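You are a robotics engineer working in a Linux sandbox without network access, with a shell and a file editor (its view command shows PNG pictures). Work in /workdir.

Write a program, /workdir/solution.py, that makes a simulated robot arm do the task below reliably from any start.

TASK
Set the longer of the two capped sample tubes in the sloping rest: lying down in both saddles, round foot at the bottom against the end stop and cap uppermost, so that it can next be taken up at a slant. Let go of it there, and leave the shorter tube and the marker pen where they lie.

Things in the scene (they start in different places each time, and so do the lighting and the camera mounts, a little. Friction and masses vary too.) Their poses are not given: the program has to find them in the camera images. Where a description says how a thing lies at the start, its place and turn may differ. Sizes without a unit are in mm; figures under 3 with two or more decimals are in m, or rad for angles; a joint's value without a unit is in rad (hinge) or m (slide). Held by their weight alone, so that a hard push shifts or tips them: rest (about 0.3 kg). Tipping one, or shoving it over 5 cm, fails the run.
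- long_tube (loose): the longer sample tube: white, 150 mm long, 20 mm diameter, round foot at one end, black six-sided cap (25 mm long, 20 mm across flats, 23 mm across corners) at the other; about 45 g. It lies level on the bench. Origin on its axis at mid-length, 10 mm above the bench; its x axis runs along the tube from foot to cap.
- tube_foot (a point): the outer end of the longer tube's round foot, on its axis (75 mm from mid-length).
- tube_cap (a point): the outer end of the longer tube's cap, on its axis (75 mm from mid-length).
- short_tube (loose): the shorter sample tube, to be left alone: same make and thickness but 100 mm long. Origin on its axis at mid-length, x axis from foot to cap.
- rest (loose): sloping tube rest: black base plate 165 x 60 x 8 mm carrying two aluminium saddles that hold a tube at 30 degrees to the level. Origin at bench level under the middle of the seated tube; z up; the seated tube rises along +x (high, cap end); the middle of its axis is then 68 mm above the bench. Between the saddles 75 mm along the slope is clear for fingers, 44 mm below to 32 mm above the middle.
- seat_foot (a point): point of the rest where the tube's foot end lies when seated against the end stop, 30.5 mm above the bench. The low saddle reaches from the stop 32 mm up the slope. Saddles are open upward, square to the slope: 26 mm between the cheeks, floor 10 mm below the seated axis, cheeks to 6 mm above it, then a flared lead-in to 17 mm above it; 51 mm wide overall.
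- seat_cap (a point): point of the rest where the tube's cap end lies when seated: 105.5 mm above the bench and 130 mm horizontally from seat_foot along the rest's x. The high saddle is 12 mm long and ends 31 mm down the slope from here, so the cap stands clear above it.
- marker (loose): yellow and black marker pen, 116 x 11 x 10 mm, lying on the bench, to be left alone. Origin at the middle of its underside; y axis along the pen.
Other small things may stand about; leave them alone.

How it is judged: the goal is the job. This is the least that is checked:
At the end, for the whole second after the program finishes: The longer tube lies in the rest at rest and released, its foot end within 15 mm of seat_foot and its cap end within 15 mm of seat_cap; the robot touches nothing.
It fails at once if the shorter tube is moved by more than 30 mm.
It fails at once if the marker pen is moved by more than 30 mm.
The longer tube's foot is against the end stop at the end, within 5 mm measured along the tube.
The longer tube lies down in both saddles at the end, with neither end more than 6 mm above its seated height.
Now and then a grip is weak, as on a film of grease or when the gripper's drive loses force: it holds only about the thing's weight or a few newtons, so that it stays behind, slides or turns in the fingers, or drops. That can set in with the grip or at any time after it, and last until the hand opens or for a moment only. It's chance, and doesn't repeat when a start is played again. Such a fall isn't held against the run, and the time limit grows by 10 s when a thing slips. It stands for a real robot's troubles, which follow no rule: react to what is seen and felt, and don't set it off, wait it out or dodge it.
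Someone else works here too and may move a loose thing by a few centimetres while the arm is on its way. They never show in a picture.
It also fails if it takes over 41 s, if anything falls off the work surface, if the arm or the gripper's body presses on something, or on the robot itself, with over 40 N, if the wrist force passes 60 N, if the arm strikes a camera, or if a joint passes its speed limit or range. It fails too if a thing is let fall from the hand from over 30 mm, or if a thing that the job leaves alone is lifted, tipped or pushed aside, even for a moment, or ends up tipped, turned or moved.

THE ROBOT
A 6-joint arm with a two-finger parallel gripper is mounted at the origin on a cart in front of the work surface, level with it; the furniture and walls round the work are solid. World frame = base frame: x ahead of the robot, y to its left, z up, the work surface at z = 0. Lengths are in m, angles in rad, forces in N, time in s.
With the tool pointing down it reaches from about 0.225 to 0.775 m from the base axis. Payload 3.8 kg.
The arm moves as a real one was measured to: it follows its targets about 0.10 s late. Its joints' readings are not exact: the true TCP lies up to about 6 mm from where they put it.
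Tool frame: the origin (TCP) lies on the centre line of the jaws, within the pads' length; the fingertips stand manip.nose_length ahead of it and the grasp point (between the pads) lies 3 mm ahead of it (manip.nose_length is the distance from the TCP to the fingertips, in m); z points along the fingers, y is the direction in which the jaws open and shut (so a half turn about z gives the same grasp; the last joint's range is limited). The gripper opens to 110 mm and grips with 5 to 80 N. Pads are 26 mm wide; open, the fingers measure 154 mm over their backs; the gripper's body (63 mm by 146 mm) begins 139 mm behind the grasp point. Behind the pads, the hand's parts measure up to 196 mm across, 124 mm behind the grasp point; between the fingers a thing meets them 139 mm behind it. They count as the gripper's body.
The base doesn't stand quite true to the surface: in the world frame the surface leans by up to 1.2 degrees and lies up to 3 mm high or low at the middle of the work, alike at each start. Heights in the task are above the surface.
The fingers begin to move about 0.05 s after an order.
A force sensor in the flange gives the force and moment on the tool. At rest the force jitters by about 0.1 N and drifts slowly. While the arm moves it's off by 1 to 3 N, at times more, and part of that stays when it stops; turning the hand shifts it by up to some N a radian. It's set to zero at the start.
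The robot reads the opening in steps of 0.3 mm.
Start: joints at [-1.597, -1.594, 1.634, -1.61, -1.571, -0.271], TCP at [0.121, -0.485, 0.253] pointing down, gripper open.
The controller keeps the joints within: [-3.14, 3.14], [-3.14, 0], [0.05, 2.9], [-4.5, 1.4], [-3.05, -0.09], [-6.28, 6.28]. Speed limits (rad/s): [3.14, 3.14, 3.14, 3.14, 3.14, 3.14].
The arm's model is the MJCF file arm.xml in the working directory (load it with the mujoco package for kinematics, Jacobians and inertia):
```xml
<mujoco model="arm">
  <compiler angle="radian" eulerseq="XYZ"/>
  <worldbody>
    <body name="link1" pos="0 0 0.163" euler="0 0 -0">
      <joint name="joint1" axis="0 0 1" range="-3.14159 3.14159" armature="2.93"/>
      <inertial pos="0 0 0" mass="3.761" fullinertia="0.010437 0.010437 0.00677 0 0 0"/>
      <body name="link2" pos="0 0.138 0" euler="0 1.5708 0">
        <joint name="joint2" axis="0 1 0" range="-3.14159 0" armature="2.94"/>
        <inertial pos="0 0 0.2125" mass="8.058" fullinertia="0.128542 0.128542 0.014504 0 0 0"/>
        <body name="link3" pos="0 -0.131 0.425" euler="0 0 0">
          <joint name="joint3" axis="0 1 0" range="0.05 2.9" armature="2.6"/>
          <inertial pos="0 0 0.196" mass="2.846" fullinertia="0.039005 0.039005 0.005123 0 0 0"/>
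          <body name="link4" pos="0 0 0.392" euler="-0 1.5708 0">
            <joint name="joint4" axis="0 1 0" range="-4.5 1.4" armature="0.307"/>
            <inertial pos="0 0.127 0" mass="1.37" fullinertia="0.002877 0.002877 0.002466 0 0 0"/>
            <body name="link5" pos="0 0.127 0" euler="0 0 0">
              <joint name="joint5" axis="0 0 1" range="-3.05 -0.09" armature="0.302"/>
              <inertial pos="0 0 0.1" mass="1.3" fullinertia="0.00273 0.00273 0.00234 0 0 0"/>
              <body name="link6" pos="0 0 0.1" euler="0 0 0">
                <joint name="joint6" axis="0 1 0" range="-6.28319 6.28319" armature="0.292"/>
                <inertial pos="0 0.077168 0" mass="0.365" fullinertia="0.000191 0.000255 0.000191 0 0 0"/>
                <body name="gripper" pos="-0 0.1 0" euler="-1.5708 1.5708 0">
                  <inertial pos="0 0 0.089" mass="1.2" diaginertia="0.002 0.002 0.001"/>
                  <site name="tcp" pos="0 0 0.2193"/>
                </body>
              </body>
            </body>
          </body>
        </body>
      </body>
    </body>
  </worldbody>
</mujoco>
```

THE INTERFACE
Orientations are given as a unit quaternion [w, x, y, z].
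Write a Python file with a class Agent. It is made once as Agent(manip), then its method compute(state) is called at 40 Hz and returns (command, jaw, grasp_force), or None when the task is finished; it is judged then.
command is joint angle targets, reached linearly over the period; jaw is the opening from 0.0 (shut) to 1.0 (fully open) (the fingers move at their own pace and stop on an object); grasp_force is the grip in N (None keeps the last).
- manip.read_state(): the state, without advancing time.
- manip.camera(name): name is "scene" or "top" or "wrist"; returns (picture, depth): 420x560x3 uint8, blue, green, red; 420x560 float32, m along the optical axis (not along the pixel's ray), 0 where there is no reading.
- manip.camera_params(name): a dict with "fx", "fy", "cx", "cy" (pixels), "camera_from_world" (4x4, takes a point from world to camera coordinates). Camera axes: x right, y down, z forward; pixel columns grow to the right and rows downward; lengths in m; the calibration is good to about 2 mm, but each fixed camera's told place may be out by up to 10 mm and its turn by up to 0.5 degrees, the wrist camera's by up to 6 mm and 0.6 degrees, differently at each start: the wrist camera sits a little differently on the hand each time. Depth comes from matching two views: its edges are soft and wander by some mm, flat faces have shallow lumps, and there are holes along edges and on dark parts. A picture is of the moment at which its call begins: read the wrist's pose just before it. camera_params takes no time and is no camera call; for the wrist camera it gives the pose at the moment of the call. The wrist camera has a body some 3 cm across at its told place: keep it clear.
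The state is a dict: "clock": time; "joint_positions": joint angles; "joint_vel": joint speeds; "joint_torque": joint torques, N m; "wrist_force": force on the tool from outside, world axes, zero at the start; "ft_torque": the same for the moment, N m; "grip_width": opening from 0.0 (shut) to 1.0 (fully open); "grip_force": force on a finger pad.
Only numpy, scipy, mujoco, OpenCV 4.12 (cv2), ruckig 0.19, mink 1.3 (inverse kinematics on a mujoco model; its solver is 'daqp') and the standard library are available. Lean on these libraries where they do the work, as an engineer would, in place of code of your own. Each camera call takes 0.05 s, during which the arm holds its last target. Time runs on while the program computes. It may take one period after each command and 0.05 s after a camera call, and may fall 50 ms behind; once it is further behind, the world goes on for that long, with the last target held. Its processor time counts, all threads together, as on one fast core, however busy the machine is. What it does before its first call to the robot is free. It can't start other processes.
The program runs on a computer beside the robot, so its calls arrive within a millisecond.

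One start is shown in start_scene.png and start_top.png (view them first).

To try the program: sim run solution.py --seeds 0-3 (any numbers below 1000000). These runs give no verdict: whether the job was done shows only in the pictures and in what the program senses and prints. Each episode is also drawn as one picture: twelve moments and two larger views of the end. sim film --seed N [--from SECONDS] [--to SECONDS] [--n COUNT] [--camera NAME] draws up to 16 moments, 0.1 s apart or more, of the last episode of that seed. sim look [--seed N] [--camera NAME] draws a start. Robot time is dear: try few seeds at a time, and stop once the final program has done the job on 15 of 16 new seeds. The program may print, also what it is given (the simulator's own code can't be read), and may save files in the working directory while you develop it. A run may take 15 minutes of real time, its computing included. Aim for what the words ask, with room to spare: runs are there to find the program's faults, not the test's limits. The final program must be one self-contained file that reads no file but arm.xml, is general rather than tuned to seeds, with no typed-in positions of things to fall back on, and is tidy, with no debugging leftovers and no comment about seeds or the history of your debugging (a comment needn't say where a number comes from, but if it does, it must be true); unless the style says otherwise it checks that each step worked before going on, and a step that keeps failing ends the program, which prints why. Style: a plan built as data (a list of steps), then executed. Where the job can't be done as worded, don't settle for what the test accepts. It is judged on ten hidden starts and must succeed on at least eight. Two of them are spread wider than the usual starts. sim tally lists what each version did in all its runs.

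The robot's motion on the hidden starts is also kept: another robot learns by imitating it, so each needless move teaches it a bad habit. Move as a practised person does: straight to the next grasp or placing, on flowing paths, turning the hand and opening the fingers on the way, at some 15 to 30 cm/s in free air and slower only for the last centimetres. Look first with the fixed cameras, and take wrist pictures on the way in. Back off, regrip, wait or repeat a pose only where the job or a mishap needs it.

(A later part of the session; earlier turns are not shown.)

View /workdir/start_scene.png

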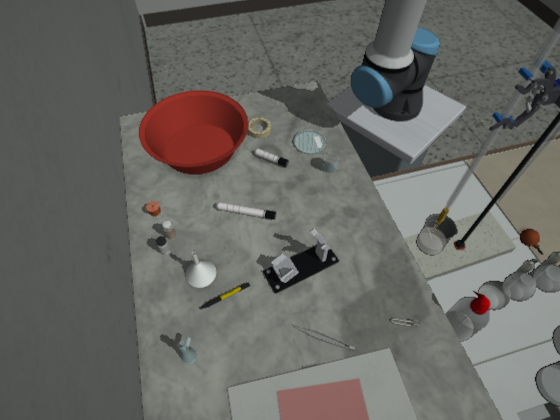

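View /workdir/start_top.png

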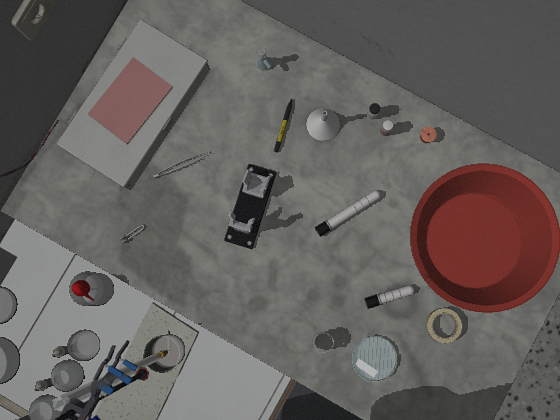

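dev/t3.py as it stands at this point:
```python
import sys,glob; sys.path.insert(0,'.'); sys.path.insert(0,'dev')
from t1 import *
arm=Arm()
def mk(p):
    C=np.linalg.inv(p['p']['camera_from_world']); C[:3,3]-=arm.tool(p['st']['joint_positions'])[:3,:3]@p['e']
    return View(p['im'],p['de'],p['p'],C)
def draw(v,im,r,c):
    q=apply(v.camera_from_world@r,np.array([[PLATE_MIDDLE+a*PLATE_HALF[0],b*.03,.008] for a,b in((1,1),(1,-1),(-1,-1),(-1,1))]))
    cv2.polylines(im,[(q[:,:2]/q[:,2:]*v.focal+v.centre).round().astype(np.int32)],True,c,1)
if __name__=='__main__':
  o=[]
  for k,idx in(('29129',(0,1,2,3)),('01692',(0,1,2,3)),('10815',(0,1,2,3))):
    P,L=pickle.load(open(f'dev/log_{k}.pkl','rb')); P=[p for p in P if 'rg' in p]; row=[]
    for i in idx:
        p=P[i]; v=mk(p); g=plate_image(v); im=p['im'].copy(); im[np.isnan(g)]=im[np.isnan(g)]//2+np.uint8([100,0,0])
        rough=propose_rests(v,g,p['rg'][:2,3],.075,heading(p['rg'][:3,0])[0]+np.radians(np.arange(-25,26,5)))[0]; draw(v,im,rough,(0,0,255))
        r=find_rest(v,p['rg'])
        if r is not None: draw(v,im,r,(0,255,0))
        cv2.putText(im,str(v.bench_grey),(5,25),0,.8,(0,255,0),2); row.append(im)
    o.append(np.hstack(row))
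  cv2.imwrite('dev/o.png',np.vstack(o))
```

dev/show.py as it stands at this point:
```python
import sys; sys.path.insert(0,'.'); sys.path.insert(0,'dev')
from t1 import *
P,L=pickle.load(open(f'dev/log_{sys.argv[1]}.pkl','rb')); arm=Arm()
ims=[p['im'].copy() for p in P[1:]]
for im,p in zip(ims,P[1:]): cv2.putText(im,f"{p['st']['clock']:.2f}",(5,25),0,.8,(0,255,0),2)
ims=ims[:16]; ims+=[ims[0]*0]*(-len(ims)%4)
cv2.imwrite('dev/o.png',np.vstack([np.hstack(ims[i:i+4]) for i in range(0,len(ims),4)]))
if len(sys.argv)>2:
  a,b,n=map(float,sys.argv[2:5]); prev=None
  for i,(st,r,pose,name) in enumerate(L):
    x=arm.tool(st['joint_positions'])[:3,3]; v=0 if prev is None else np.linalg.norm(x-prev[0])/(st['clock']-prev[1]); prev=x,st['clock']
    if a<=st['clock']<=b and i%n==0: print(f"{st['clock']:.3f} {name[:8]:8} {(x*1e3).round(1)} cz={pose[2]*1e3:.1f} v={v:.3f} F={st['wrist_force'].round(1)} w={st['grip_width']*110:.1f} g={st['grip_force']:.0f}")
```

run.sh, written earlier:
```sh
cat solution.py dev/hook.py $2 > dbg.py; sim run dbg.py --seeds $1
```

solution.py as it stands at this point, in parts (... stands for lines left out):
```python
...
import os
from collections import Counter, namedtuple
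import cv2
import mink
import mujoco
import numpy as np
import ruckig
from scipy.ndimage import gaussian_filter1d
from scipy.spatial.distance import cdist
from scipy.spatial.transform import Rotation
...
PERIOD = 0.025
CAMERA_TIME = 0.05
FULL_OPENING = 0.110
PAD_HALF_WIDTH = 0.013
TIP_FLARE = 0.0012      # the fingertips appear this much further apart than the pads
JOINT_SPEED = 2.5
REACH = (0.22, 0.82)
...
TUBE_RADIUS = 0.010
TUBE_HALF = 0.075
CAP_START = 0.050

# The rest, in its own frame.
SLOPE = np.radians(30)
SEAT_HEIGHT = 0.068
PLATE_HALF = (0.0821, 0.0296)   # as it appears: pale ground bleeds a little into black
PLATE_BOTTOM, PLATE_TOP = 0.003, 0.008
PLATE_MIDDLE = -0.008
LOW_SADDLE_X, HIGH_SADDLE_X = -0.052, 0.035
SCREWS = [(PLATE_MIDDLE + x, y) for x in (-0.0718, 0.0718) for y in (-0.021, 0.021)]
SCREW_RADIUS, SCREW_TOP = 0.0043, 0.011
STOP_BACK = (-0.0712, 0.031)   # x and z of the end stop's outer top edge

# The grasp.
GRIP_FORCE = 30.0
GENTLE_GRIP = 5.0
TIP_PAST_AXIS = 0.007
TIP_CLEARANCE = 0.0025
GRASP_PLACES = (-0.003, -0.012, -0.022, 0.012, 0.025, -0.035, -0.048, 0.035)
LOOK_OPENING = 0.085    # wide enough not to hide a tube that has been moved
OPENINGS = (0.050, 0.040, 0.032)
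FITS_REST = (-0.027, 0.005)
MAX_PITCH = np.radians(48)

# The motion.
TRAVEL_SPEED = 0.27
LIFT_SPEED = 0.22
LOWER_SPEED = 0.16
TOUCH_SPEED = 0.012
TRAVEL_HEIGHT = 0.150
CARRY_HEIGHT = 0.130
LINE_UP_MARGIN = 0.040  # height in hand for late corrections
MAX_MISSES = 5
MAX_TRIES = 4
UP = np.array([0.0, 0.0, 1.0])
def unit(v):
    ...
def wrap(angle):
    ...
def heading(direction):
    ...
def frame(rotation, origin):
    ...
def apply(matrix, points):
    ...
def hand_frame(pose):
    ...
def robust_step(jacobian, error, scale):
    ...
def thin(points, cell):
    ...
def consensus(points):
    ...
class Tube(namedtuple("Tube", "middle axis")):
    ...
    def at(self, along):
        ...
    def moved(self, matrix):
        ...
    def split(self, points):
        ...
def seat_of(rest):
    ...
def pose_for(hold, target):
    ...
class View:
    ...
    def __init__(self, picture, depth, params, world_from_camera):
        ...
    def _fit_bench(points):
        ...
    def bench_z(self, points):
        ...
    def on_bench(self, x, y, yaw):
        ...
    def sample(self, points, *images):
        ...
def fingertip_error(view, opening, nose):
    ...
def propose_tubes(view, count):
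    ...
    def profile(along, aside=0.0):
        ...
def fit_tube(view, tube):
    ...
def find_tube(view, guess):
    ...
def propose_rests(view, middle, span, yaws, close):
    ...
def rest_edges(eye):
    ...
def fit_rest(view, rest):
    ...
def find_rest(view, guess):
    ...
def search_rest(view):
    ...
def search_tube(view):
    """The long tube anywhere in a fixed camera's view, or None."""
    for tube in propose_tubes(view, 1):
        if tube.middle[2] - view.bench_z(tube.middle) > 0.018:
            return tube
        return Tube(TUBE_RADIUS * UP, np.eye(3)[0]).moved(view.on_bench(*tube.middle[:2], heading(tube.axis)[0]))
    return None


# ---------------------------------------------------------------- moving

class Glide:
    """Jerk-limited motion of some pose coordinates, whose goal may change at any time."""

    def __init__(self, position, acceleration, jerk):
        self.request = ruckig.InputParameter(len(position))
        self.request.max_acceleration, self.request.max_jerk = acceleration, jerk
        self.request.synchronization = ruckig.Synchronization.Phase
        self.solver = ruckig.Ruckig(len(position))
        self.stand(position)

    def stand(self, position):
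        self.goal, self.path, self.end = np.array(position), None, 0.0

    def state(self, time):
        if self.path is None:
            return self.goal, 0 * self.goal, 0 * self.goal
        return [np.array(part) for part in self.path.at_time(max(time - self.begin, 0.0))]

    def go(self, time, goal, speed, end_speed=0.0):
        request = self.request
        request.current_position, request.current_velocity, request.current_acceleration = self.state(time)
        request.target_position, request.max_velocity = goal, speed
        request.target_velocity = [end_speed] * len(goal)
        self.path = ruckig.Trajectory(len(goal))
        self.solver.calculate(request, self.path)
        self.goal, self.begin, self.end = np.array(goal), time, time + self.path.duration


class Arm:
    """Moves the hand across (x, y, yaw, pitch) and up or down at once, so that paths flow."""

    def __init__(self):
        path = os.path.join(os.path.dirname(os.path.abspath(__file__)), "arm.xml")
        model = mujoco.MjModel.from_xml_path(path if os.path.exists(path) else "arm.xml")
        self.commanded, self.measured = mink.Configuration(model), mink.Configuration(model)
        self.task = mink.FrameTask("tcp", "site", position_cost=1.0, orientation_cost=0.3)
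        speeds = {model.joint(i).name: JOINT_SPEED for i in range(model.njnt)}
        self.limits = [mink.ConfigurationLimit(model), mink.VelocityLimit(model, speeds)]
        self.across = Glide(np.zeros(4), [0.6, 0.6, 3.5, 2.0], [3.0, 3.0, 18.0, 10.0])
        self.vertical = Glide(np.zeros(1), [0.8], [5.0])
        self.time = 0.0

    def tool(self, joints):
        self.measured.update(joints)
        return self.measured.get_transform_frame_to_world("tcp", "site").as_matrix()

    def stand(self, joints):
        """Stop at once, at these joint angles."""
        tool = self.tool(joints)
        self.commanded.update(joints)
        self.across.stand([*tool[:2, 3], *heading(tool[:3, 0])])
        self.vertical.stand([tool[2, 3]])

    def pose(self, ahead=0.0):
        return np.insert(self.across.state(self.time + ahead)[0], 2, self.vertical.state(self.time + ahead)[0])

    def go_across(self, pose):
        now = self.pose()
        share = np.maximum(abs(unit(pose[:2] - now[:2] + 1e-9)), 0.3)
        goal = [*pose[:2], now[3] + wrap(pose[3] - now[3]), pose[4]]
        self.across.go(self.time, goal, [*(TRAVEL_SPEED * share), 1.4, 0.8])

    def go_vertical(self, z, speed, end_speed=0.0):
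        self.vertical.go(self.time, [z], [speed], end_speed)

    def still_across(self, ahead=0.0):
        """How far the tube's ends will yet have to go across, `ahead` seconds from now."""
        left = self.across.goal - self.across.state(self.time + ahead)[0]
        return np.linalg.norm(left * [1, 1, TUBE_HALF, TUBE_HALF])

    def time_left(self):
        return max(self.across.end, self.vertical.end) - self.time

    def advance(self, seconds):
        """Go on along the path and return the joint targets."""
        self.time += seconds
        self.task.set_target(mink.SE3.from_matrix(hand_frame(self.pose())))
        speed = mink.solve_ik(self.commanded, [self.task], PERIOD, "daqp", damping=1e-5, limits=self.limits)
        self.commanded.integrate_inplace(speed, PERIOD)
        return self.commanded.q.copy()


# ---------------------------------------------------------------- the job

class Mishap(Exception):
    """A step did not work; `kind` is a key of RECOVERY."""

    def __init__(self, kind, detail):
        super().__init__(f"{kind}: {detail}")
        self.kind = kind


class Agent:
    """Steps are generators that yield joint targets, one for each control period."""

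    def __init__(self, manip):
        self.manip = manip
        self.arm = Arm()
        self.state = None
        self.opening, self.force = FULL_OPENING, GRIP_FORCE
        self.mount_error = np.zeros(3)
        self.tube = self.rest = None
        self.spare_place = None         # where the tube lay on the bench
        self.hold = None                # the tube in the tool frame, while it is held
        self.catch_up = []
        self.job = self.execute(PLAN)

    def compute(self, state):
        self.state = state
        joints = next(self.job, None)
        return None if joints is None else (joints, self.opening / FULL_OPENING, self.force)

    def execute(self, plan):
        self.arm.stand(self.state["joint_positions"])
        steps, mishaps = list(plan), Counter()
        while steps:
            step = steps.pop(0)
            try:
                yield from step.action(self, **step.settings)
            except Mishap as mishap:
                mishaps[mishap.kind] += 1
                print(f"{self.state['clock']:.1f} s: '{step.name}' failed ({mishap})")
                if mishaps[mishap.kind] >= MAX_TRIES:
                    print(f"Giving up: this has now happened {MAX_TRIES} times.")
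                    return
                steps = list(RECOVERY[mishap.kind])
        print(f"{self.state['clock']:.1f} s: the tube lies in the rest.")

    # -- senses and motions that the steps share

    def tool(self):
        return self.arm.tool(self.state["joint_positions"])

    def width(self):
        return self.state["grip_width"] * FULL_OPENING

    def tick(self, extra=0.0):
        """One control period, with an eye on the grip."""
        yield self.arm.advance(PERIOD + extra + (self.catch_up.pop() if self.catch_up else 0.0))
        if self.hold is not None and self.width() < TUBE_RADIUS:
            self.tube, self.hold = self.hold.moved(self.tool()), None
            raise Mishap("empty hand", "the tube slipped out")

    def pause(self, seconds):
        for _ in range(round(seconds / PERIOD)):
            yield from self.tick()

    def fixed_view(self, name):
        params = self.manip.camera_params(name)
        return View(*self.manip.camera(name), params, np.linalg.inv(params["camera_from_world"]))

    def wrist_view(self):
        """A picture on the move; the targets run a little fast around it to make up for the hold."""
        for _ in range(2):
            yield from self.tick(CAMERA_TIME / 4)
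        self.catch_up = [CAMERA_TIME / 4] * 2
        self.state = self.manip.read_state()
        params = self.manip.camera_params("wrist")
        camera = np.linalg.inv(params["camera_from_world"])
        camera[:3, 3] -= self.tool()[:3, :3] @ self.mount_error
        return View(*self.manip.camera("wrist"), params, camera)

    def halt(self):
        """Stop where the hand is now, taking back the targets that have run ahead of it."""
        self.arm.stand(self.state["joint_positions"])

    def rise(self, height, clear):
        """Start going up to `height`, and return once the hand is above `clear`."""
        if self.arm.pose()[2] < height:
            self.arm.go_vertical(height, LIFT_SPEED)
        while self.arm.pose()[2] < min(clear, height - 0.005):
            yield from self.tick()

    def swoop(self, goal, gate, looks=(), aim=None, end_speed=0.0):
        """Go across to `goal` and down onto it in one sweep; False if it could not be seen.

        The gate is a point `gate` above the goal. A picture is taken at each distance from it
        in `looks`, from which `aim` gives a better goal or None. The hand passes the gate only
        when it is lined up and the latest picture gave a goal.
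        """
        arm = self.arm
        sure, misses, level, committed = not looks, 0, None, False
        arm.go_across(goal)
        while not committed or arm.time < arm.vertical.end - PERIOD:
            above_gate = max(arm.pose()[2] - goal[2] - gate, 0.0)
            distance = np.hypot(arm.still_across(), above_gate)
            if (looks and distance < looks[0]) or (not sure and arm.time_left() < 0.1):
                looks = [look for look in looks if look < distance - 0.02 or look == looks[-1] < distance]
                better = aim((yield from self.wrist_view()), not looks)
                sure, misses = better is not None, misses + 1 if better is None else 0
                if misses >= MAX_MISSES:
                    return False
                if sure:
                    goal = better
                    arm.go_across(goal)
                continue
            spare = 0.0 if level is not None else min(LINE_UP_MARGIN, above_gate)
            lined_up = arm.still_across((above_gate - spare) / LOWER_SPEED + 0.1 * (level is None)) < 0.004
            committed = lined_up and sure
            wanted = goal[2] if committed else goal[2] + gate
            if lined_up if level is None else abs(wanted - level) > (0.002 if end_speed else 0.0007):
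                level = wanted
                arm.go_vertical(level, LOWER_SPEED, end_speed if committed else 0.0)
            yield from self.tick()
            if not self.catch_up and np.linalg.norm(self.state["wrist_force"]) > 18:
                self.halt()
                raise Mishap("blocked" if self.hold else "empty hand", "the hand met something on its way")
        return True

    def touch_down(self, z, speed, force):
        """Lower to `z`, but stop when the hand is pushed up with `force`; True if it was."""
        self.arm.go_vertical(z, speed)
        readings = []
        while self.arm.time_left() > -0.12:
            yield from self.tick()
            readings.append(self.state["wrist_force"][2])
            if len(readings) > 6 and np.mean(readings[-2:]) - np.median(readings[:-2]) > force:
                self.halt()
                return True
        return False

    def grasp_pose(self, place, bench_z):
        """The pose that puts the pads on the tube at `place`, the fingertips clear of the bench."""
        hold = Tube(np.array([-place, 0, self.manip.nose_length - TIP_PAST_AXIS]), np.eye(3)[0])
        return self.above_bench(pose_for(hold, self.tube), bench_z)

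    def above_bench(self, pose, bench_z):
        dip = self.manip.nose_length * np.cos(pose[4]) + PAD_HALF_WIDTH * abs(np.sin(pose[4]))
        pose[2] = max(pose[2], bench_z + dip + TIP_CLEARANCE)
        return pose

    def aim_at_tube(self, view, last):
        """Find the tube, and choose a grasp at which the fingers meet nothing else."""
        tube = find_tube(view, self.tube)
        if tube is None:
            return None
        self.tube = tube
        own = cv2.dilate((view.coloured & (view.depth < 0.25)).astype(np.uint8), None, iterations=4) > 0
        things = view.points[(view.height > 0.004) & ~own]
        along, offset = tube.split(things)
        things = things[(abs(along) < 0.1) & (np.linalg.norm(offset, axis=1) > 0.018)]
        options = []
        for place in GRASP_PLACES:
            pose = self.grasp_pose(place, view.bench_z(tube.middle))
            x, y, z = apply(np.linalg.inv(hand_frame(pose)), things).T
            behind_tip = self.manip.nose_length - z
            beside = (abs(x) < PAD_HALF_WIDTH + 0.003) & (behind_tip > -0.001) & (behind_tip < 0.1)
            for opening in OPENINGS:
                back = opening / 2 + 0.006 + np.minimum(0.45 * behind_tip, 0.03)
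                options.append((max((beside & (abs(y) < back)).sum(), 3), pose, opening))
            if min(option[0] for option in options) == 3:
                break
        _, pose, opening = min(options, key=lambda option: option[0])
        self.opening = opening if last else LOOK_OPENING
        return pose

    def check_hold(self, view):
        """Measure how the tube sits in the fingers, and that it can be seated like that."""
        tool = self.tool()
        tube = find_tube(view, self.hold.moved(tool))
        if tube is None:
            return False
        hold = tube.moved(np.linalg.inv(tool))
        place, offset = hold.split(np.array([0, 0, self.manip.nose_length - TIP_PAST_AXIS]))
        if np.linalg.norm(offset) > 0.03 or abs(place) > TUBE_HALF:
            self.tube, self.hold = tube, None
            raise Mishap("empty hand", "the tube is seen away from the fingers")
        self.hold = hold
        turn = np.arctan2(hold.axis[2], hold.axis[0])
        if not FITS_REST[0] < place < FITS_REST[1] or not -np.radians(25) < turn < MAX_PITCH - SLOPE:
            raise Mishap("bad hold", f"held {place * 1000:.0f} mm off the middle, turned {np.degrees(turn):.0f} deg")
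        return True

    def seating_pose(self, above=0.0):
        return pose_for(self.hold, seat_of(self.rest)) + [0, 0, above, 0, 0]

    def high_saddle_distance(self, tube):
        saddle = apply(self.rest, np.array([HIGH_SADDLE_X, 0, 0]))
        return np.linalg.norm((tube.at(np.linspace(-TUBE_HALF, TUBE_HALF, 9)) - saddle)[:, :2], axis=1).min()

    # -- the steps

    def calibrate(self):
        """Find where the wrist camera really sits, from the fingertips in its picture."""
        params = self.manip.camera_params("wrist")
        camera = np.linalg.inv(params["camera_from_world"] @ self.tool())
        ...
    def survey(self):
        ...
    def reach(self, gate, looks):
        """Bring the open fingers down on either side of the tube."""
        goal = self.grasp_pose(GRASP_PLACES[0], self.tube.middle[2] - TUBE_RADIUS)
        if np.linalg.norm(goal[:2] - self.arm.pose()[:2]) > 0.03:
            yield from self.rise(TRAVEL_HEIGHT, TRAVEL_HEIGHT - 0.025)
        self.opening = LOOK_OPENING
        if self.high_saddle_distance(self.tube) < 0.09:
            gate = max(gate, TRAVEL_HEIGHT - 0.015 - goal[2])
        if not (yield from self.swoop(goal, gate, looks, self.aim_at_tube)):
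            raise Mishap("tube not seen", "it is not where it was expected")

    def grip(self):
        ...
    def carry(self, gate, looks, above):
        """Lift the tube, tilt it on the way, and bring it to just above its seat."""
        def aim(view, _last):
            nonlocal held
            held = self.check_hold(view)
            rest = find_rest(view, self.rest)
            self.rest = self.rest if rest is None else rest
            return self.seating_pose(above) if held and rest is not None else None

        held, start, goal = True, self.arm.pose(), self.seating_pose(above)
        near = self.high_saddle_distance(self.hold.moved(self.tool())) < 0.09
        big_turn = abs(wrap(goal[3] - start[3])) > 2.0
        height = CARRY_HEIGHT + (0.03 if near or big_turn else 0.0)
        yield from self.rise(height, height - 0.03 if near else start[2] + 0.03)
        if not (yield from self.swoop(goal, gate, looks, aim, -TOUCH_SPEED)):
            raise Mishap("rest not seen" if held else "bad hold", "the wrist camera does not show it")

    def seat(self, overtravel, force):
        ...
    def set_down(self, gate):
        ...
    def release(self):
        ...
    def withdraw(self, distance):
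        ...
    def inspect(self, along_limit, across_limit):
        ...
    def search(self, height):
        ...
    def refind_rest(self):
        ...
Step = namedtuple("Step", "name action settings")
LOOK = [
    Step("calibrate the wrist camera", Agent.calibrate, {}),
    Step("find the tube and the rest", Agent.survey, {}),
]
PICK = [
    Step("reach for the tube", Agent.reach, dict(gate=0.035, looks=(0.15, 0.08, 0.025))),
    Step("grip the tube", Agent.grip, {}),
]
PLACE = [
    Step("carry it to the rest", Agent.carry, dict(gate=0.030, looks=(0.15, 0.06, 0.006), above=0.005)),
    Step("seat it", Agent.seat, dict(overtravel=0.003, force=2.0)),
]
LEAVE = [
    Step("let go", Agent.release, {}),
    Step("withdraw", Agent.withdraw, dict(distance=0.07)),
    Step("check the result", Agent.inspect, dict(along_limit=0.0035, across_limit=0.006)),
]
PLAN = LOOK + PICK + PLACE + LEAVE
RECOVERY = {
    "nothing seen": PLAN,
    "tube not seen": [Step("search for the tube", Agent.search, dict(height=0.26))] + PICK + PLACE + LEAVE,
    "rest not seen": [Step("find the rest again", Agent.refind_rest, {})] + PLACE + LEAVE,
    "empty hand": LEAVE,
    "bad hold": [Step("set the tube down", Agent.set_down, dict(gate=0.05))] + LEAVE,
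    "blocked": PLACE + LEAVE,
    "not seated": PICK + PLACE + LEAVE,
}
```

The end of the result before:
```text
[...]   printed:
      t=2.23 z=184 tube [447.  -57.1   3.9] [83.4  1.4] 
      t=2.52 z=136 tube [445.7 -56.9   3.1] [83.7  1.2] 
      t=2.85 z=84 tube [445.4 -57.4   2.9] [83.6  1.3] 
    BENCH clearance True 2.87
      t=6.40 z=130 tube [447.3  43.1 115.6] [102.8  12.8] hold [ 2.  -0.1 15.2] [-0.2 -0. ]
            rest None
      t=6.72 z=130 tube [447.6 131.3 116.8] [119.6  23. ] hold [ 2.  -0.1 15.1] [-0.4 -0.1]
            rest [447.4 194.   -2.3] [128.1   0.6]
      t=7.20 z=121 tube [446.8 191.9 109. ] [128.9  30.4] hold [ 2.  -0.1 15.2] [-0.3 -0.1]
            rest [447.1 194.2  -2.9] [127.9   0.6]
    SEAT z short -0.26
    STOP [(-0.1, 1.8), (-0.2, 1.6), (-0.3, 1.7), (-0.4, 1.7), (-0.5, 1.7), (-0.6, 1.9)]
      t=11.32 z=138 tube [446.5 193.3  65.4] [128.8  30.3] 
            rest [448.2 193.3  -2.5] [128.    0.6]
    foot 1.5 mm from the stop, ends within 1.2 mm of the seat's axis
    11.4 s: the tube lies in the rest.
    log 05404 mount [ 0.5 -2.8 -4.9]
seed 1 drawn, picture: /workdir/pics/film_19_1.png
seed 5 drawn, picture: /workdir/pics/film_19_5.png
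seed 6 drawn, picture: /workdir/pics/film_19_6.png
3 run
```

```bash
cd /workdir; python - <<'E'
s=open('solution.py').read()
s=s.replace("PLATE_MIDDLE = -0.008","PLATE_MIDDLE = -0.009").replace("(-0.0712, 0.031)","(-0.0722, 0.031)")
s=s.replace("MAX_PITCH =","STOP_BIAS = 0.0004      # the foot is aimed this far into the stop, so that no gap is left\nMAX_PITCH =")
s=s.replace('''        return pose_for(self.hold, seat_of(self.rest)) + [0, 0, above, 0, 0]
''','''        seat = seat_of(self.rest)
        return pose_for(self.hold, Tube(seat.at(-STOP_BIAS) + above * UP, seat.axis))
''')
a=s.index('    def high_saddle_distance'); b=s.index('    # -- the steps')
s=s[:a]+'''    def near_high_saddle(self, points, distance):
        saddle = apply(self.rest, np.array([HIGH_SADDLE_X, 0, 0]))
        return np.linalg.norm((points - saddle)[..., :2], axis=-1).min() < distance

'''+s[b:]
s=s.replace("if self.high_saddle_distance(self.tube) < 0.09:","if self.near_high_saddle(self.tube.at(np.array([-0.04, 0, 0.04])), 0.09):")
a=s.index('        near = self.high_saddle_distance'); b=s.index('        yield from self.rise(height, height - 0.03')
s=s[:a]+'''        goal[3] = start[3] + wrap(goal[3] - start[3])
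        sweep = np.array([self.hold.moved(hand_frame(pose)).at(np.linspace(-TUBE_HALF, TUBE_HALF, 7))
                          for pose in np.linspace(start, goal, 20)])
        near = self.near_high_saddle(sweep[0], 0.07)
        height = CARRY_HEIGHT + (0.035 if self.near_high_saddle(sweep[:, :3], 0.05) else 0.0)
'''+s[b:]
s=s.replace("self.rise(height, height - 0.03 if near","self.rise(height, height - 0.015 if near")
open('solution.py','w').write(s)
E
rm dev/log_*; sh dev/run.sh 10-17 > dev/out.txt; cat dev/out.txt | grep -v drawn
```

```text
seed 10: ran (8.77 s)
  peaks (forces smoothed over 0.04 s; joint_speed as a share of its limit): {'wrist_N': 6.27, 'joint_speed': 0.44}
  printed:
      t=2.10 z=176 tube [439.5 -86.4   3.7] [58.8  1.2] 
      t=2.35 z=136 tube [438.8 -85.9   3.2] [58.7  1.2] 
      t=2.70 z=80 tube [438.1 -86.1   3. ] [59.   1.3] 
      t=4.75 z=130 tube [517.   45.9 115.7] [107.2  16.2] hold [ 2.5 -0.3 15.7] [-0.6 -0.2]
            rest [591.4 153.8  -0.1] [147.6  -0.2]
      t=5.05 z=130 tube [554.4 109.1 116.7] [130.4  23.1] hold [ 2.5  0.  15.6] [-0.  -0.1]
            rest [591.1 154.7  -0.9] [147.7  -0.1]
      t=5.55 z=121 tube [590.5 152.8 108.7] [148.7  29.8] hold [ 2.5 -0.2 15.7] [-0.3 -0.1]
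            rest [591.  155.7  -1.5] [147.5  -0.1]
      t=7.40 z=139 tube [590.4 155.1  66.6] [148.2  30. ] 
            rest [591.5 155.8  -1.2] [147.5  -0.1]
    foot 0.3 mm from the stop, ends within 0.6 mm of the seat's axis
    7.5 s: the tube lies in the rest.
    log 35106 mount [3.5 2.9 2.8]
seed 11: ran (9.27 s)
  peaks (forces smoothed over 0.04 s; joint_speed as a share of its limit): {'wrist_N': 4.48, 'joint_speed': 0.48}
  printed:
      t=2.23 z=176 tube [457.3 -49.4   5.8] [60.9  0.9] 
      t=2.48 z=136 tube [456.7 -50.2   5.6] [61.6  1.7] 
      t=2.80 z=83 tube [455.9 -52.    5. ] [61.2  1.3] 
      t=4.80 z=130 tube [460.5  15.7 114.8] [102.8  11.4] hold [ 3.  -0.7 16.1] [-0.1  0.2]
            rest None
      t=5.35 z=130 tube [463.3  83.2 116.4] [147.   22.2] hold [ 3.5 -0.7 16.2] [-0.1  0.3]
            rest [477.4 125.7  -2.3] [175.   -0.2]
      t=6.03 z=121 tube [477.7 124.6 108.6] [175.2  29.8] hold [ 3.  -0.7 16.1] [-0.   0.1]
            rest [480.5 125.4  -2.6] [172.4  -0.4]
      t=7.90 z=138 tube [479.5 125.   65.2] [172.4  29.5] 
            rest [480.3 125.1  -2.2] [172.4  -0.4]
    foot -0.0 mm from the stop, ends within 0.9 mm of the seat's axis
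    8.0 s: the tube lies in the rest.
    log 54345 mount [ 5.4 -3.1  2.2]
seed 12: ran (9.45 s)
  peaks (forces smoothed over 0.04 s; joint_speed as a share of its limit): {'wrist_N': 7.28, 'joint_speed': 0.41}
  printed:
      t=2.75 z=180 tube [630.  -29.4   5.9] [78.4  1.3] 
      t=3.00 z=140 tube [628.7 -29.1   5.3] [78.6  1.6] 
      t=3.35 z=83 tube [628.2 -29.    5.1] [78.3  1.1] 
      t=5.15 z=130 tube [610.9  51.2 116. ] [98.6 11.3] hold [ 2.5  0.1 14.6] [-0.2 -0.2]
            rest None
      t=5.47 z=130 tube [590.3 137.5 117.2] [120.6  22.1] hold [ 2.5  0.  14.7] [-0.3 -0.1]
            rest [578.3 191.6  -1.3] [133.    0.4]
      t=5.97 z=117 tube [578.2 195.7 105. ] [134.   29.4] hold [ 2.5 -0.  14.7] [-0.2 -0.1]
            rest [577.6 191.7  -1.5] [132.8   0.4]
      t=8.07 z=138 tube [577.3 191.1  66.3] [133.6  30.2] 
            rest [578.1 191.8  -1.4] [132.8   0.4]
    foot 0.2 mm from the stop, ends within 0.7 mm of the seat's axis
    8.2 s: the tube lies in the rest.
    log 17478 mount [-1.7 -0.5 -4.7]
seed 13: ran (9.52 s)
  peaks (forces smoothed over 0.04 s; joint_speed as a share of its limit): {'wrist_N': 7.29, 'joint_speed': 0.34}; upsets: ['long_tube was moved 32 mm at 2.3 s']
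  printed:
      t=2.62 z=176 tube [543.1 -41.8   5.8] [84.2  0.6] 
      t=2.88 z=136 tube [542.6 -40.7   5.8] [84.   0.8] 
      t=3.35 z=63 tube [542.7 -40.8   5.8] [84.4  0.8] 
      t=5.50 z=130 tube [554.8  53.3 115.7] [106.4  12.1] hold [ 3.  -0.2 15.2] [-0.  0.]
            rest [575.7 188.9  -0.5] [137.4   0.1]
      t=5.80 z=130 tube [563.5 132.3 116.9] [124.4  21.4] hold [ 3.  -0.3 15.2] [-0.3  0. ]
            rest [575.2 189.4  -0.5] [137.5  -0. ]
      t=6.33 z=121 tube [574.5 188.2 109.4] [137.5  30. ] hold [ 3.  -0.3 15.2] [ 0.1 -0.1]
            rest [575.7 189.8  -0.4] [137.4  -0.2]
      t=8.15 z=139 tube [575.  189.1  67.2] [138.2  29.9] 
            rest [576.2 189.7  -0.3] [137.4  -0.1]
    foot 0.1 mm from the stop, ends within 0.9 mm of the seat's axis
    8.2 s: the tube lies in the rest.
    log 01412 mount [-0.1 -4.5 -2.4]
seed 14: ran (9.17 s)
  peaks (forces smoothed over 0.04 s; joint_speed as a share of its limit): {'wrist_N': 6.13, 'joint_speed': 0.23}
  printed:
      t=2.75 z=176 tube None 
      t=3.02 z=132 tube [620.7 -18.9   4.7] [120.4   0.5] 
      t=3.33 z=83 tube [620.4 -19.    4.5] [119.9   0.4] 
      t=5.22 z=130 tube [576.3  84.4 116.3] [138.2  13.1] hold [ 3.  -0.2 14.7] [-0.3  0.1]
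            rest [527.  213.6  -2.4] [155.   -0.4]
      t=5.53 z=130 tube [553.2 159.7 117.4] [147.2  21.1] hold [ 3.   0.1 14.6] [-0.2  0.1]
            rest [525.7 213.3  -2.7] [155.   -0.3]
      t=6.08 z=119 tube [525.9 211.8 107. ] [155.9  29.6] hold [ 2.5 -0.  14.6] [-0.3  0.1]
            rest [524.8 212.9  -2.8] [155.   -0.3]
      t=7.80 z=138 tube [523.7 212.6  65.4] [155.3  29.6] 
            rest [525.2 213.2  -2.7] [155.   -0.3]
    foot 0.7 mm from the stop, ends within 0.8 mm of the seat's axis
    7.9 s: the tube lies in the rest.
    log 23519 mount [ 2.4 -2.2 -1.4]
seed 15: ran (10.22 s)
  peaks (forces smoothed over 0.04 s; joint_speed as a share of its limit): {'wrist_N': 6.63, 'joint_speed': 0.29}
  printed:
      t=2.75 z=184 tube None 
      t=3.02 z=140 tube [661.2 -66.    6.5] [89.1  1.6] 
      t=3.38 z=83 tube [660.7 -67.5   5.8] [89.2  1.6] 
      t=5.65 z=130 tube [579.  129.  116.1] [143.3  17.6] hold [ 2.5 -0.  15.3] [-0.4 -0.1]
            rest [517.5 258.1   1.2] [-179.5   -0.3]
      t=5.97 z=130 tube [549.2 206.3 116.9] [164.3  23.4] hold [ 2.5  0.  15.3] [-0.2 -0.1]
            rest [518.4 255.5  -0.2] [-177.7   -0.2]
      t=6.53 z=121 tube [519.6 254.8 109.1] [-177.5   29.5] hold [ 2.5 -0.1 15.3] [-0.1 -0. ]
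            rest [522.6 253.2  -1. ] [178.8  -0.2]
      t=8.85 z=139 tube [521.8 252.8  67.1] [179.   29.9] 
            rest [522.1 254.   -0.5] [179.1  -0.1]
    foot -0.1 mm from the stop, ends within 1.0 mm of the seat's axis
    8.9 s: the tube lies in the rest.
    log 01964 mount [ 0.2  4.4 -4.1]
seed 16: ran (9.82 s)
  peaks (forces smoothed over 0.04 s; joint_speed as a share of its limit): {'wrist_N': 7.7, 'joint_speed': 0.27}; upsets: ['long_tube was moved 20 mm at 2.4 s']
  printed:
      t=2.70 z=180 tube None 
      t=2.98 z=136 tube [ 696.7 -122.3    6.5] [76.2  1.7] 
      t=3.35 z=76 tube [ 696.8 -122.3    6.2] [76.5  1.4] 
      t=5.62 z=130 tube [624.6 -11.3 116.2] [101.8  14.9] hold [ 2.5 -0.3 14.9] [ 0.1 -0. ]
            rest None
      t=5.97 z=130 tube [578.6  68.9 117.3] [118.1  23.3] hold [ 2.5 -0.3 14.9] [-0.2  0. ]
            rest [544.  114.5  -1.2] [127.7   0.6]
      t=6.45 z=118 tube [541.1 115.2 106.5] [129.9  30.3] hold [ 2.5 -0.3 14.9] [0.1 0.1]
            rest [543.9 114.   -1.8] [127.7   0.5]
      t=8.45 z=137 tube [543.6 112.9  66. ] [128.2  30.7] 
            rest [544.1 114.   -1.5] [127.7   0.5]
    foot -0.2 mm from the stop, ends within 0.6 mm of the seat's axis
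    8.5 s: the tube lies in the rest.
    log 35585 mount [ 3.6 -0.3 -3.1]
seed 17: ran (8.77 s)
  peaks (forces smoothed over 0.04 s; joint_speed as a share of its limit): {'wrist_N': 9.19, 'joint_speed': 0.31}
  printed:
      t=2.25 z=184 tube [453.7 -51.7   3.5] [91.6  0.8] 
      t=2.55 z=136 tube [452.7 -51.3   3.5] [90.8  1.4] 
      t=2.88 z=84 tube [452.8 -51.8   3.4] [90.9  1.1] 
      t=4.50 z=128 tube [455.9 -13.8 112.6] [98.2  6.9] hold [ 3.  -0.5 15.5] [-0.2  0.1]
            rest None
      t=4.83 z=130 tube [462.2  69.9 116.4] [113.8  20. ] hold [ 3.  -0.5 15.5] [-0.1  0.2]
            rest [471.8 126.5  -3.3] [124.1   0.6]
      t=5.60 z=118 tube [471.8 125.3 106.6] [124.6  30.6] hold [ 3.  -0.5 15.5] [-0.2  0.1]
            rest [471.5 126.6  -3.4] [124.1   0.5]
      t=7.40 z=136 tube [471.3 125.9  64.6] [123.7  30.3] 
            rest [472.  126.3  -3.2] [124.    0.5]
    foot 0.5 mm from the stop, ends within 1.0 mm of the seat's axis
    7.5 s: the tube lies in the rest.
    log 36483 mount [-3.6 -0.1 -4.5]
8 run
```

View /workdir/dev/../pics/film_27_16.png

```bash
cd /workdir; ls pics; cp dev/log_* dev/old/; cat > dev/t6.py <<'E'
import sys,glob; sys.path.insert(0,'.'); sys.path.insert(0,'dev')
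from t3 import *
o=[]
for k,i in (('01964',3),('01964',4),('54345',4),('35585',0),('35585',1),('35585',2),('01964',0),('23519',0)):
    P,L=pickle.load(open(f'dev/old/log_{k}.pkl','rb')); p=P[3+i]; v=mk(p); im=p['im'].copy()
    if 'rg' in p:
        draw(v,im,p['rg'],(0,0,255)); r=find_rest(v,p['rg']); print(rs(r))
        if r is not None: draw(v,im,r,(0,255,0))
    o.append(im)
cv2.imwrite('dev/o.png',np.vstack([np.hstack(o[:4]),np.hstack(o[4:])]))
E
python dev/t6.py; python dev/show.py 01412 1.8 8.2 3 | cut -c1-80; python dev/t6.py
```

View /workdir/dev/o.png

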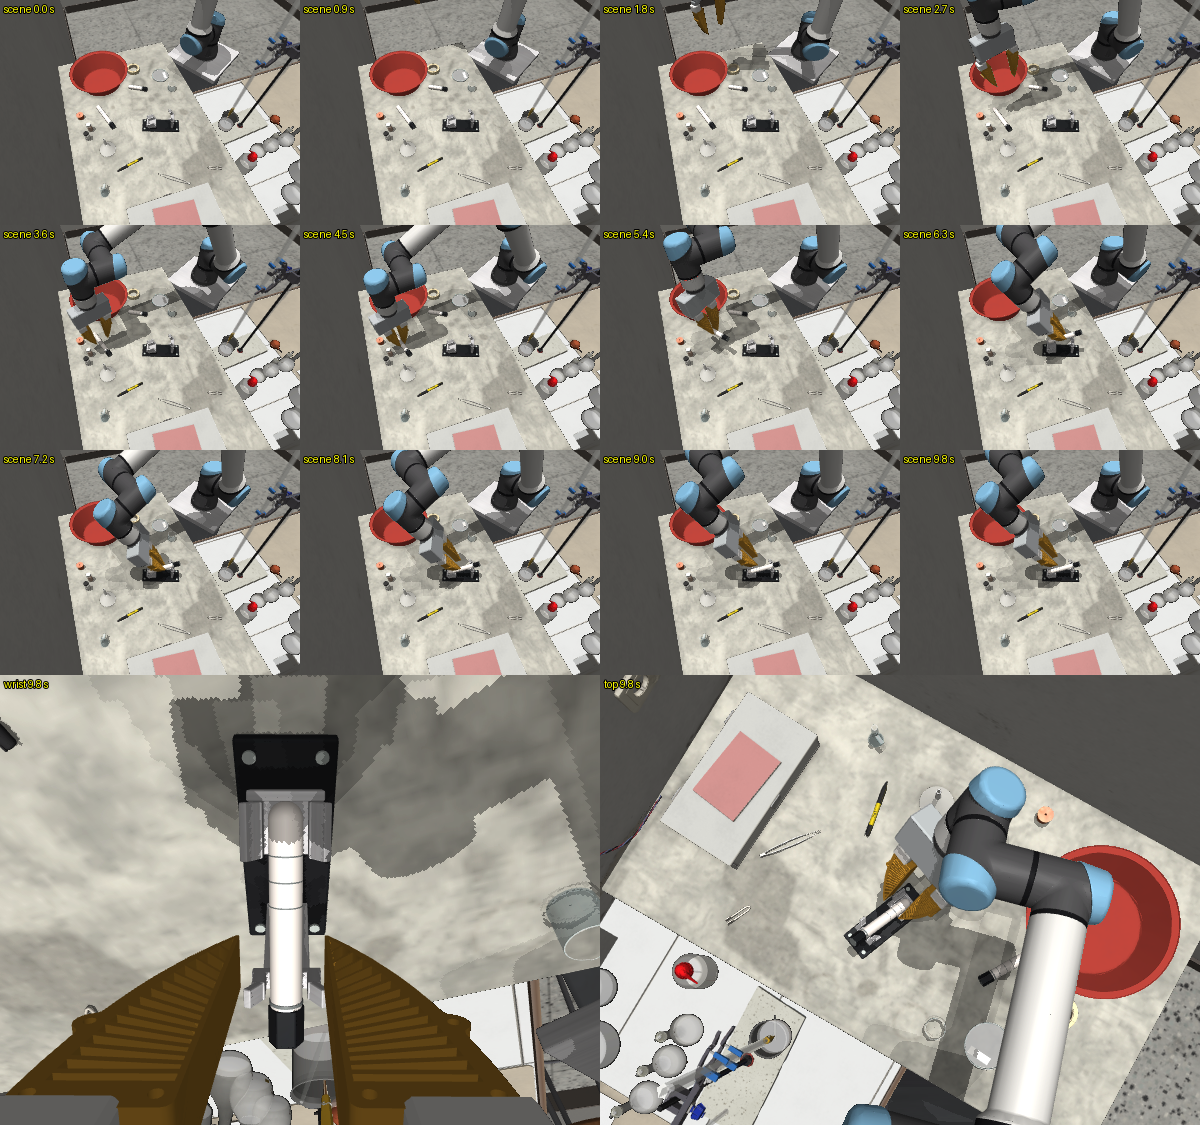

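```text
film_10_2.png
film_16_0.png
film_16_1.png
film_16_2.png
film_16_3.png
film_16_4.png
film_16_5.png
film_19_1.png
film_19_5.png
film_19_6.png
film_27_10.png
film_27_11.png
film_27_12.png
film_27_13.png
film_27_14.png
film_27_15.png
film_27_16.png
film_27_17.png
film_9_2.png
[517.5 258.1   1.2] [-179.5   -0.3]
[518.4 255.5  -0.2] [-177.7   -0.2]
[477.4 125.7  -2.3] [175.   -0.2]
1.800 reach fo [ 349.8 -237.4  253.1] cz=253.1 v=0.269 F=[-0.4  0.7  0.2] w=85.0
1.875 reach fo [ 363.5 -222.5  253.1] cz=253.1 v=0.270 F=[-0.3 -0.3  0.7] w=85.0
1.950 reach fo [ 377.2 -207.7  253.1] cz=252.3 v=0.270 F=[-0.1 -0.8  0.2] w=85.0
2.025 reach fo [ 391.  -192.8  252.7] cz=248.6 v=0.270 F=[ 1.6  0.2 -0.7] w=85.0
2.100 reach fo [ 404.8 -178.   250.3] cz=240.8 v=0.274 F=[0.6 0.6 1.8] w=85.0 g=
2.175 reach fo [ 418.5 -163.1  244.5] cz=229.9 v=0.287 F=[0.5 0.5 0.3] w=85.0 g=
2.250 reach fo [ 432.2 -148.2  235. ] cz=217.9 v=0.303 F=[ 1.6 -0.7  0.7] w=85.0
2.325 reach fo [ 445.9 -133.3  223.7] cz=205.9 v=0.312 F=[ 0.4 -0.2 -0.2] w=85.0
2.400 reach fo [ 459.6 -118.4  211.8] cz=193.9 v=0.313 F=[-0.9  0.7  0.2] w=85.0
2.475 reach fo [ 473.4 -103.5  199.8] cz=181.9 v=0.314 F=[0.7 0.6 0.5] w=85.0 g=
2.550 reach fo [487.1 -88.6 187.8] cz=169.9 v=0.314 F=[-0.2  1.8  0.6] w=85.0 g=
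2.625 reach fo [501.1 -73.5 175.6] cz=151.9 v=0.331 F=[-0.7 -0.8  1.6] w=85.0 g=
2.750 reach fo [522.4 -50.  156.5] cz=137.9 v=0.263 F=[-0.9 -0.8  2.7] w=85.0 g=
2.825 reach fo [535.8 -35.8 144.2] cz=123.9 v=0.304 F=[0.6 2.5 0.3] w=85.0 g=0
2.950 reach fo [552.1 -16.9 122.7] cz=105.9 v=0.251 F=[ 2.1  3.8 -2.4] w=85.0 g=
3.025 reach fo [557.1 -11.4 112.5] cz=93.9 v=0.182 F=[1.1 2.6 1.5] w=85.0 g=0
3.100 reach fo [559.3  -8.1  99.9] cz=81.9 v=0.171 F=[0.5 2.5 0.7] w=85.0 g=0
3.175 reach fo [558.8  -8.4  87.6] cz=70.5 v=0.163 F=[ 0.6  2.3 -0.1] w=85.0 g=0
3.250 reach fo [556.7 -11.8  76. ] cz=61.8 v=0.165 F=[1.6 1.8 1.1] w=85.0 g=0
3.325 reach fo [554.1 -17.8  66.1] cz=56.5 v=0.154 F=[ 0.6  2.3 -0.9] w=85.0 g=0
3.450 reach fo [549.5 -29.7  57. ] cz=55.8 v=0.081 F=[ 1.2  2.6 -0.3] w=85.0 g=0
3.525 reach fo [547.1 -36.1  56. ] cz=55.8 v=0.094 F=[0.7 1.7 0. ] w=68.2 g=0
3.600 reach fo [544.7 -41.   55.7] cz=54.9 v=0.060 F=[ 1.  1. -0.] w=53.7 g=0
3.675 reach fo [543.2 -43.3  55.4] cz=51.3 v=0.027 F=[0.9 1.1 0.8] w=50.7 g=0
3.750 reach fo [542.7 -43.9  53. ] cz=44.3 v=0.045 F=[-0.2  2.   1.6] w=50.1 g=0
3.825 reach fo [542.6 -44.   47.6] cz=35.8 v=0.087 F=[0.6 1.4 1. ] w=50.1 g=0
3.900 reach fo [542.6 -44.   39.9] cz=27.9 v=0.109 F=[1.  1.5 0.6] w=50.1 g=0
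3.975 reach fo [542.4 -44.   31.8] cz=22.7 v=0.105 F=[0.8 0.9 0.5] w=50.1 g=0
4.050 reach fo [542.3 -43.9  25.3] cz=21.0 v=0.074 F=[ 0.4  1.  -1. ] w=50.1 g=0
4.125 grip the [542.2 -43.9  22. ] cz=20.8 v=0.033 F=[ 0.7  1.3 -0.5] w=50.1 g=0
4.200 grip the [542.3 -43.9  20.9] cz=20.8 v=0.007 F=[ 0.5  1.7 -0.2] w=47.1 g=0
4.275 grip the [542.4 -44.   20.8] cz=20.8 v=0.001 F=[0.5 1.5 0.5] w=24.1 g=0
4.350 grip the [542.4 -44.   20.8] cz=20.8 v=0.000 F=[0.9 1.2 0.5] w=17.1 g=30
4.425 carry it [542.4 -44.   20.8] cz=21.2 v=0.000 F=[0.7 1.3 0.3] w=17.1 g=30
4.500 carry it [542.3 -43.9  20.9] cz=23.6 v=0.005 F=[ 0.8  1.2 -0.1] w=17.1 g=3
4.575 carry it [542.2 -43.9  22.4] cz=30.1 v=0.030 F=[ 1.   1.3 -0.6] w=17.1 g=3
4.650 carry it [542.1 -43.9  27. ] cz=41.0 v=0.078 F=[ 0.7  1.1 -1.8] w=17.1 g=3
4.725 carry it [542.1 -43.9  35.7] cz=55.6 v=0.136 F=[ 0.3  0.7 -1.6] w=17.1 g=3
4.800 carry it [542.2 -43.9  48.5] cz=72.0 v=0.186 F=[ 0.4  1.6 -1.1] w=17.1 g=3
4.875 carry it [542.4 -43.8  64. ] cz=88.4 v=0.213 F=[ 0.2  1.3 -0.4] w=17.1 g=3
4.950 carry it [542.6 -42.9  80.4] cz=104.0 v=0.219 F=[ 0.6  0.6 -0.8] w=17.1 g=
5.025 carry it [543.2 -40.   96.4] cz=116.7 v=0.215 F=[0.4 0.3 0.4] w=17.1 g=30
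5.100 carry it [544.2 -34.3 110.5] cz=125.0 v=0.197 F=[ 0.6 -0.6  0.1] w=17.1 g=
5.175 carry it [545.7 -25.2 120.9] cz=129.0 v=0.182 F=[1.8 0.8 1.9] w=17.1 g=30
5.250 carry it [547.6 -12.8 127. ] cz=130.0 v=0.193 F=[-0.1  0.7  0.6] w=17.1 g=
5.325 carry it [550.    2.9 129.4] cz=130.0 v=0.226 F=[ 1.  -0.8  0.7] w=17.1 g=
5.400 carry it [552.7  21.  129.9] cz=130.0 v=0.253 F=[-0.2 -2.  -0.3] w=17.1 g=
5.475 carry it [555.7  40.5 130. ] cz=130.0 v=0.266 F=[-0.5  0.  -0.7] w=17.1 g=
5.600 carry it [560.9  73.1 129.9] cz=130.0 v=0.191 F=[-0.3 -3.9  0.7] w=17.1 g=
5.675 carry it [563.6  92.5 130. ] cz=130.0 v=0.282 F=[ 0.4 -3.  -0.7] w=17.1 g=
5.750 carry it [566.6 112.7 130. ] cz=130.0 v=0.265 F=[ 2.1 -3.2 -2. ] w=17.1 g=
5.875 carry it [571.4 143.4 129.9] cz=130.0 v=0.241 F=[ 3.5  0.2 -0.5] w=17.1 g=
5.950 carry it [573.2 155.6 130. ] cz=130.0 v=0.178 F=[ 1.7 -3.1  1.8] w=17.1 g=
6.025 carry it [575.6 167.  130. ] cz=130.0 v=0.138 F=[ 3.  -2.7  0.4] w=17.1 g=
6.100 carry it [577.4 174.6 129.8] cz=129.2 v=0.089 F=[ 3.2 -2.6  0. ] w=17.1 g=
6.175 carry it [579.2 178.9 129.3] cz=125.5 v=0.052 F=[ 3.3 -2.6  0.4] w=17.1 g=
6.250 carry it [581.  180.8 126.9] cz=118.0 v=0.053 F=[ 3.1 -3.6  1.1] w=17.1 g=
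6.325 carry it [582.3 181.5 121.1] cz=103.1 v=0.101 F=[ 2.8 -3.6  1.9] w=17.1 g=
6.450 carry it [582.6 181.9 106.9] cz=92.6 v=0.106 F=[ 3.6 -4.3  2. ] w=17.1 g=3
6.525 carry it [582.8 182.1  97.2] cz=87.0 v=0.128 F=[ 4.2 -4.  -1.2] w=17.1 g=3
6.600 carry it [582.7 182.4  89.8] cz=84.7 v=0.083 F=[ 2.7 -3.6 -1.6] w=17.1 g=3
6.675 seat it  [582.8 182.5  85.9] cz=83.7 v=0.037 F=[ 2.7 -3.9 -1.2] w=17.1 g=3
6.750 seat it  [582.9 182.5  84.2] cz=82.9 v=0.016 F=[ 2.5 -3.9 -0.1] w=17.1 g=3
6.825 seat it  [582.9 182.5  83.3] cz=82.0 v=0.012 F=[ 2.3 -4.1  0.2] w=17.1 g=3
6.900 seat it  [583.  182.5  82.4] cz=81.1 v=0.012 F=[ 2.4 -4.1 -0. ] w=17.1 g=3
6.975 seat it  [583.  182.5  81.5] cz=80.2 v=0.012 F=[ 2.6 -4.1 -0.1] w=17.1 g=3
7.050 seat it  [583.  182.5  80.6] cz=79.3 v=0.013 F=[ 3.4 -4.6  0.2] w=17.1 g=3
7.125 seat it  [582.9 182.6  79.7] cz=78.4 v=0.011 F=[ 2.1 -3.1  1.5] w=17.1 g=3
7.200 let go   [582.9 182.7  78.9] cz=78.9 v=0.011 F=[ 1.4 -3.1  3.9] w=17.1 g=3
7.275 let go   [582.8 182.7  78.8] cz=78.9 v=0.004 F=[ 2.7 -3.3  0.9] w=20.1 g=0
7.350 withdraw [582.9 182.6  78.9] cz=78.9 v=0.001 F=[ 3.1 -3.8  0.2] w=35.3 g=0
7.425 withdraw [582.9 182.7  78.9] cz=79.7 v=0.001 F=[ 3.1 -4.   0.3] w=38.9 g=0
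7.500 withdraw [583.1 182.4  79.4] cz=83.3 v=0.013 F=[ 2.9 -3.4  0.2] w=39.9 g=0
7.575 withdraw [584.4 181.1  81.7] cz=91.2 v=0.056 F=[ 2.  -3.5 -1.2] w=39.9 g=0
7.650 withdraw [587.7 178.1  87.6] cz=102.4 v=0.121 F=[ 2.5 -3.  -0.5] w=39.9 g=
7.725 withdraw [592.9 173.6  97.1] cz=114.7 v=0.172 F=[ 3.1 -2.9 -0.1] w=39.9 g=
7.800 withdraw [598.7 168.4 108.8] cz=126.1 v=0.191 F=[ 3.1 -3.1  0.8] w=39.9 g=
7.875 withdraw [603.9 163.8 120.5] cz=134.5 v=0.173 F=[ 3.1 -3.5  0.7] w=39.9 g=
7.950 withdraw [607.2 160.8 130.2] cz=138.5 v=0.125 F=[ 4.  -4.5  0.9] w=39.9 g=
8.025 withdraw [608.6 159.6 136.4] cz=139.6 v=0.066 F=[ 3.4 -4.1  1.3] w=39.9 g=
8.100 check th [608.8 159.4 138.9] cz=139.6 v=0.022 F=[ 2.4 -4.2  0.9] w=39.9 g=
[517.5 258.1   1.2] [-179.5   -0.3]
[518.4 255.5  -0.2] [-177.7   -0.2]
[477.4 125.7  -2.3] [175.   -0.2]
```

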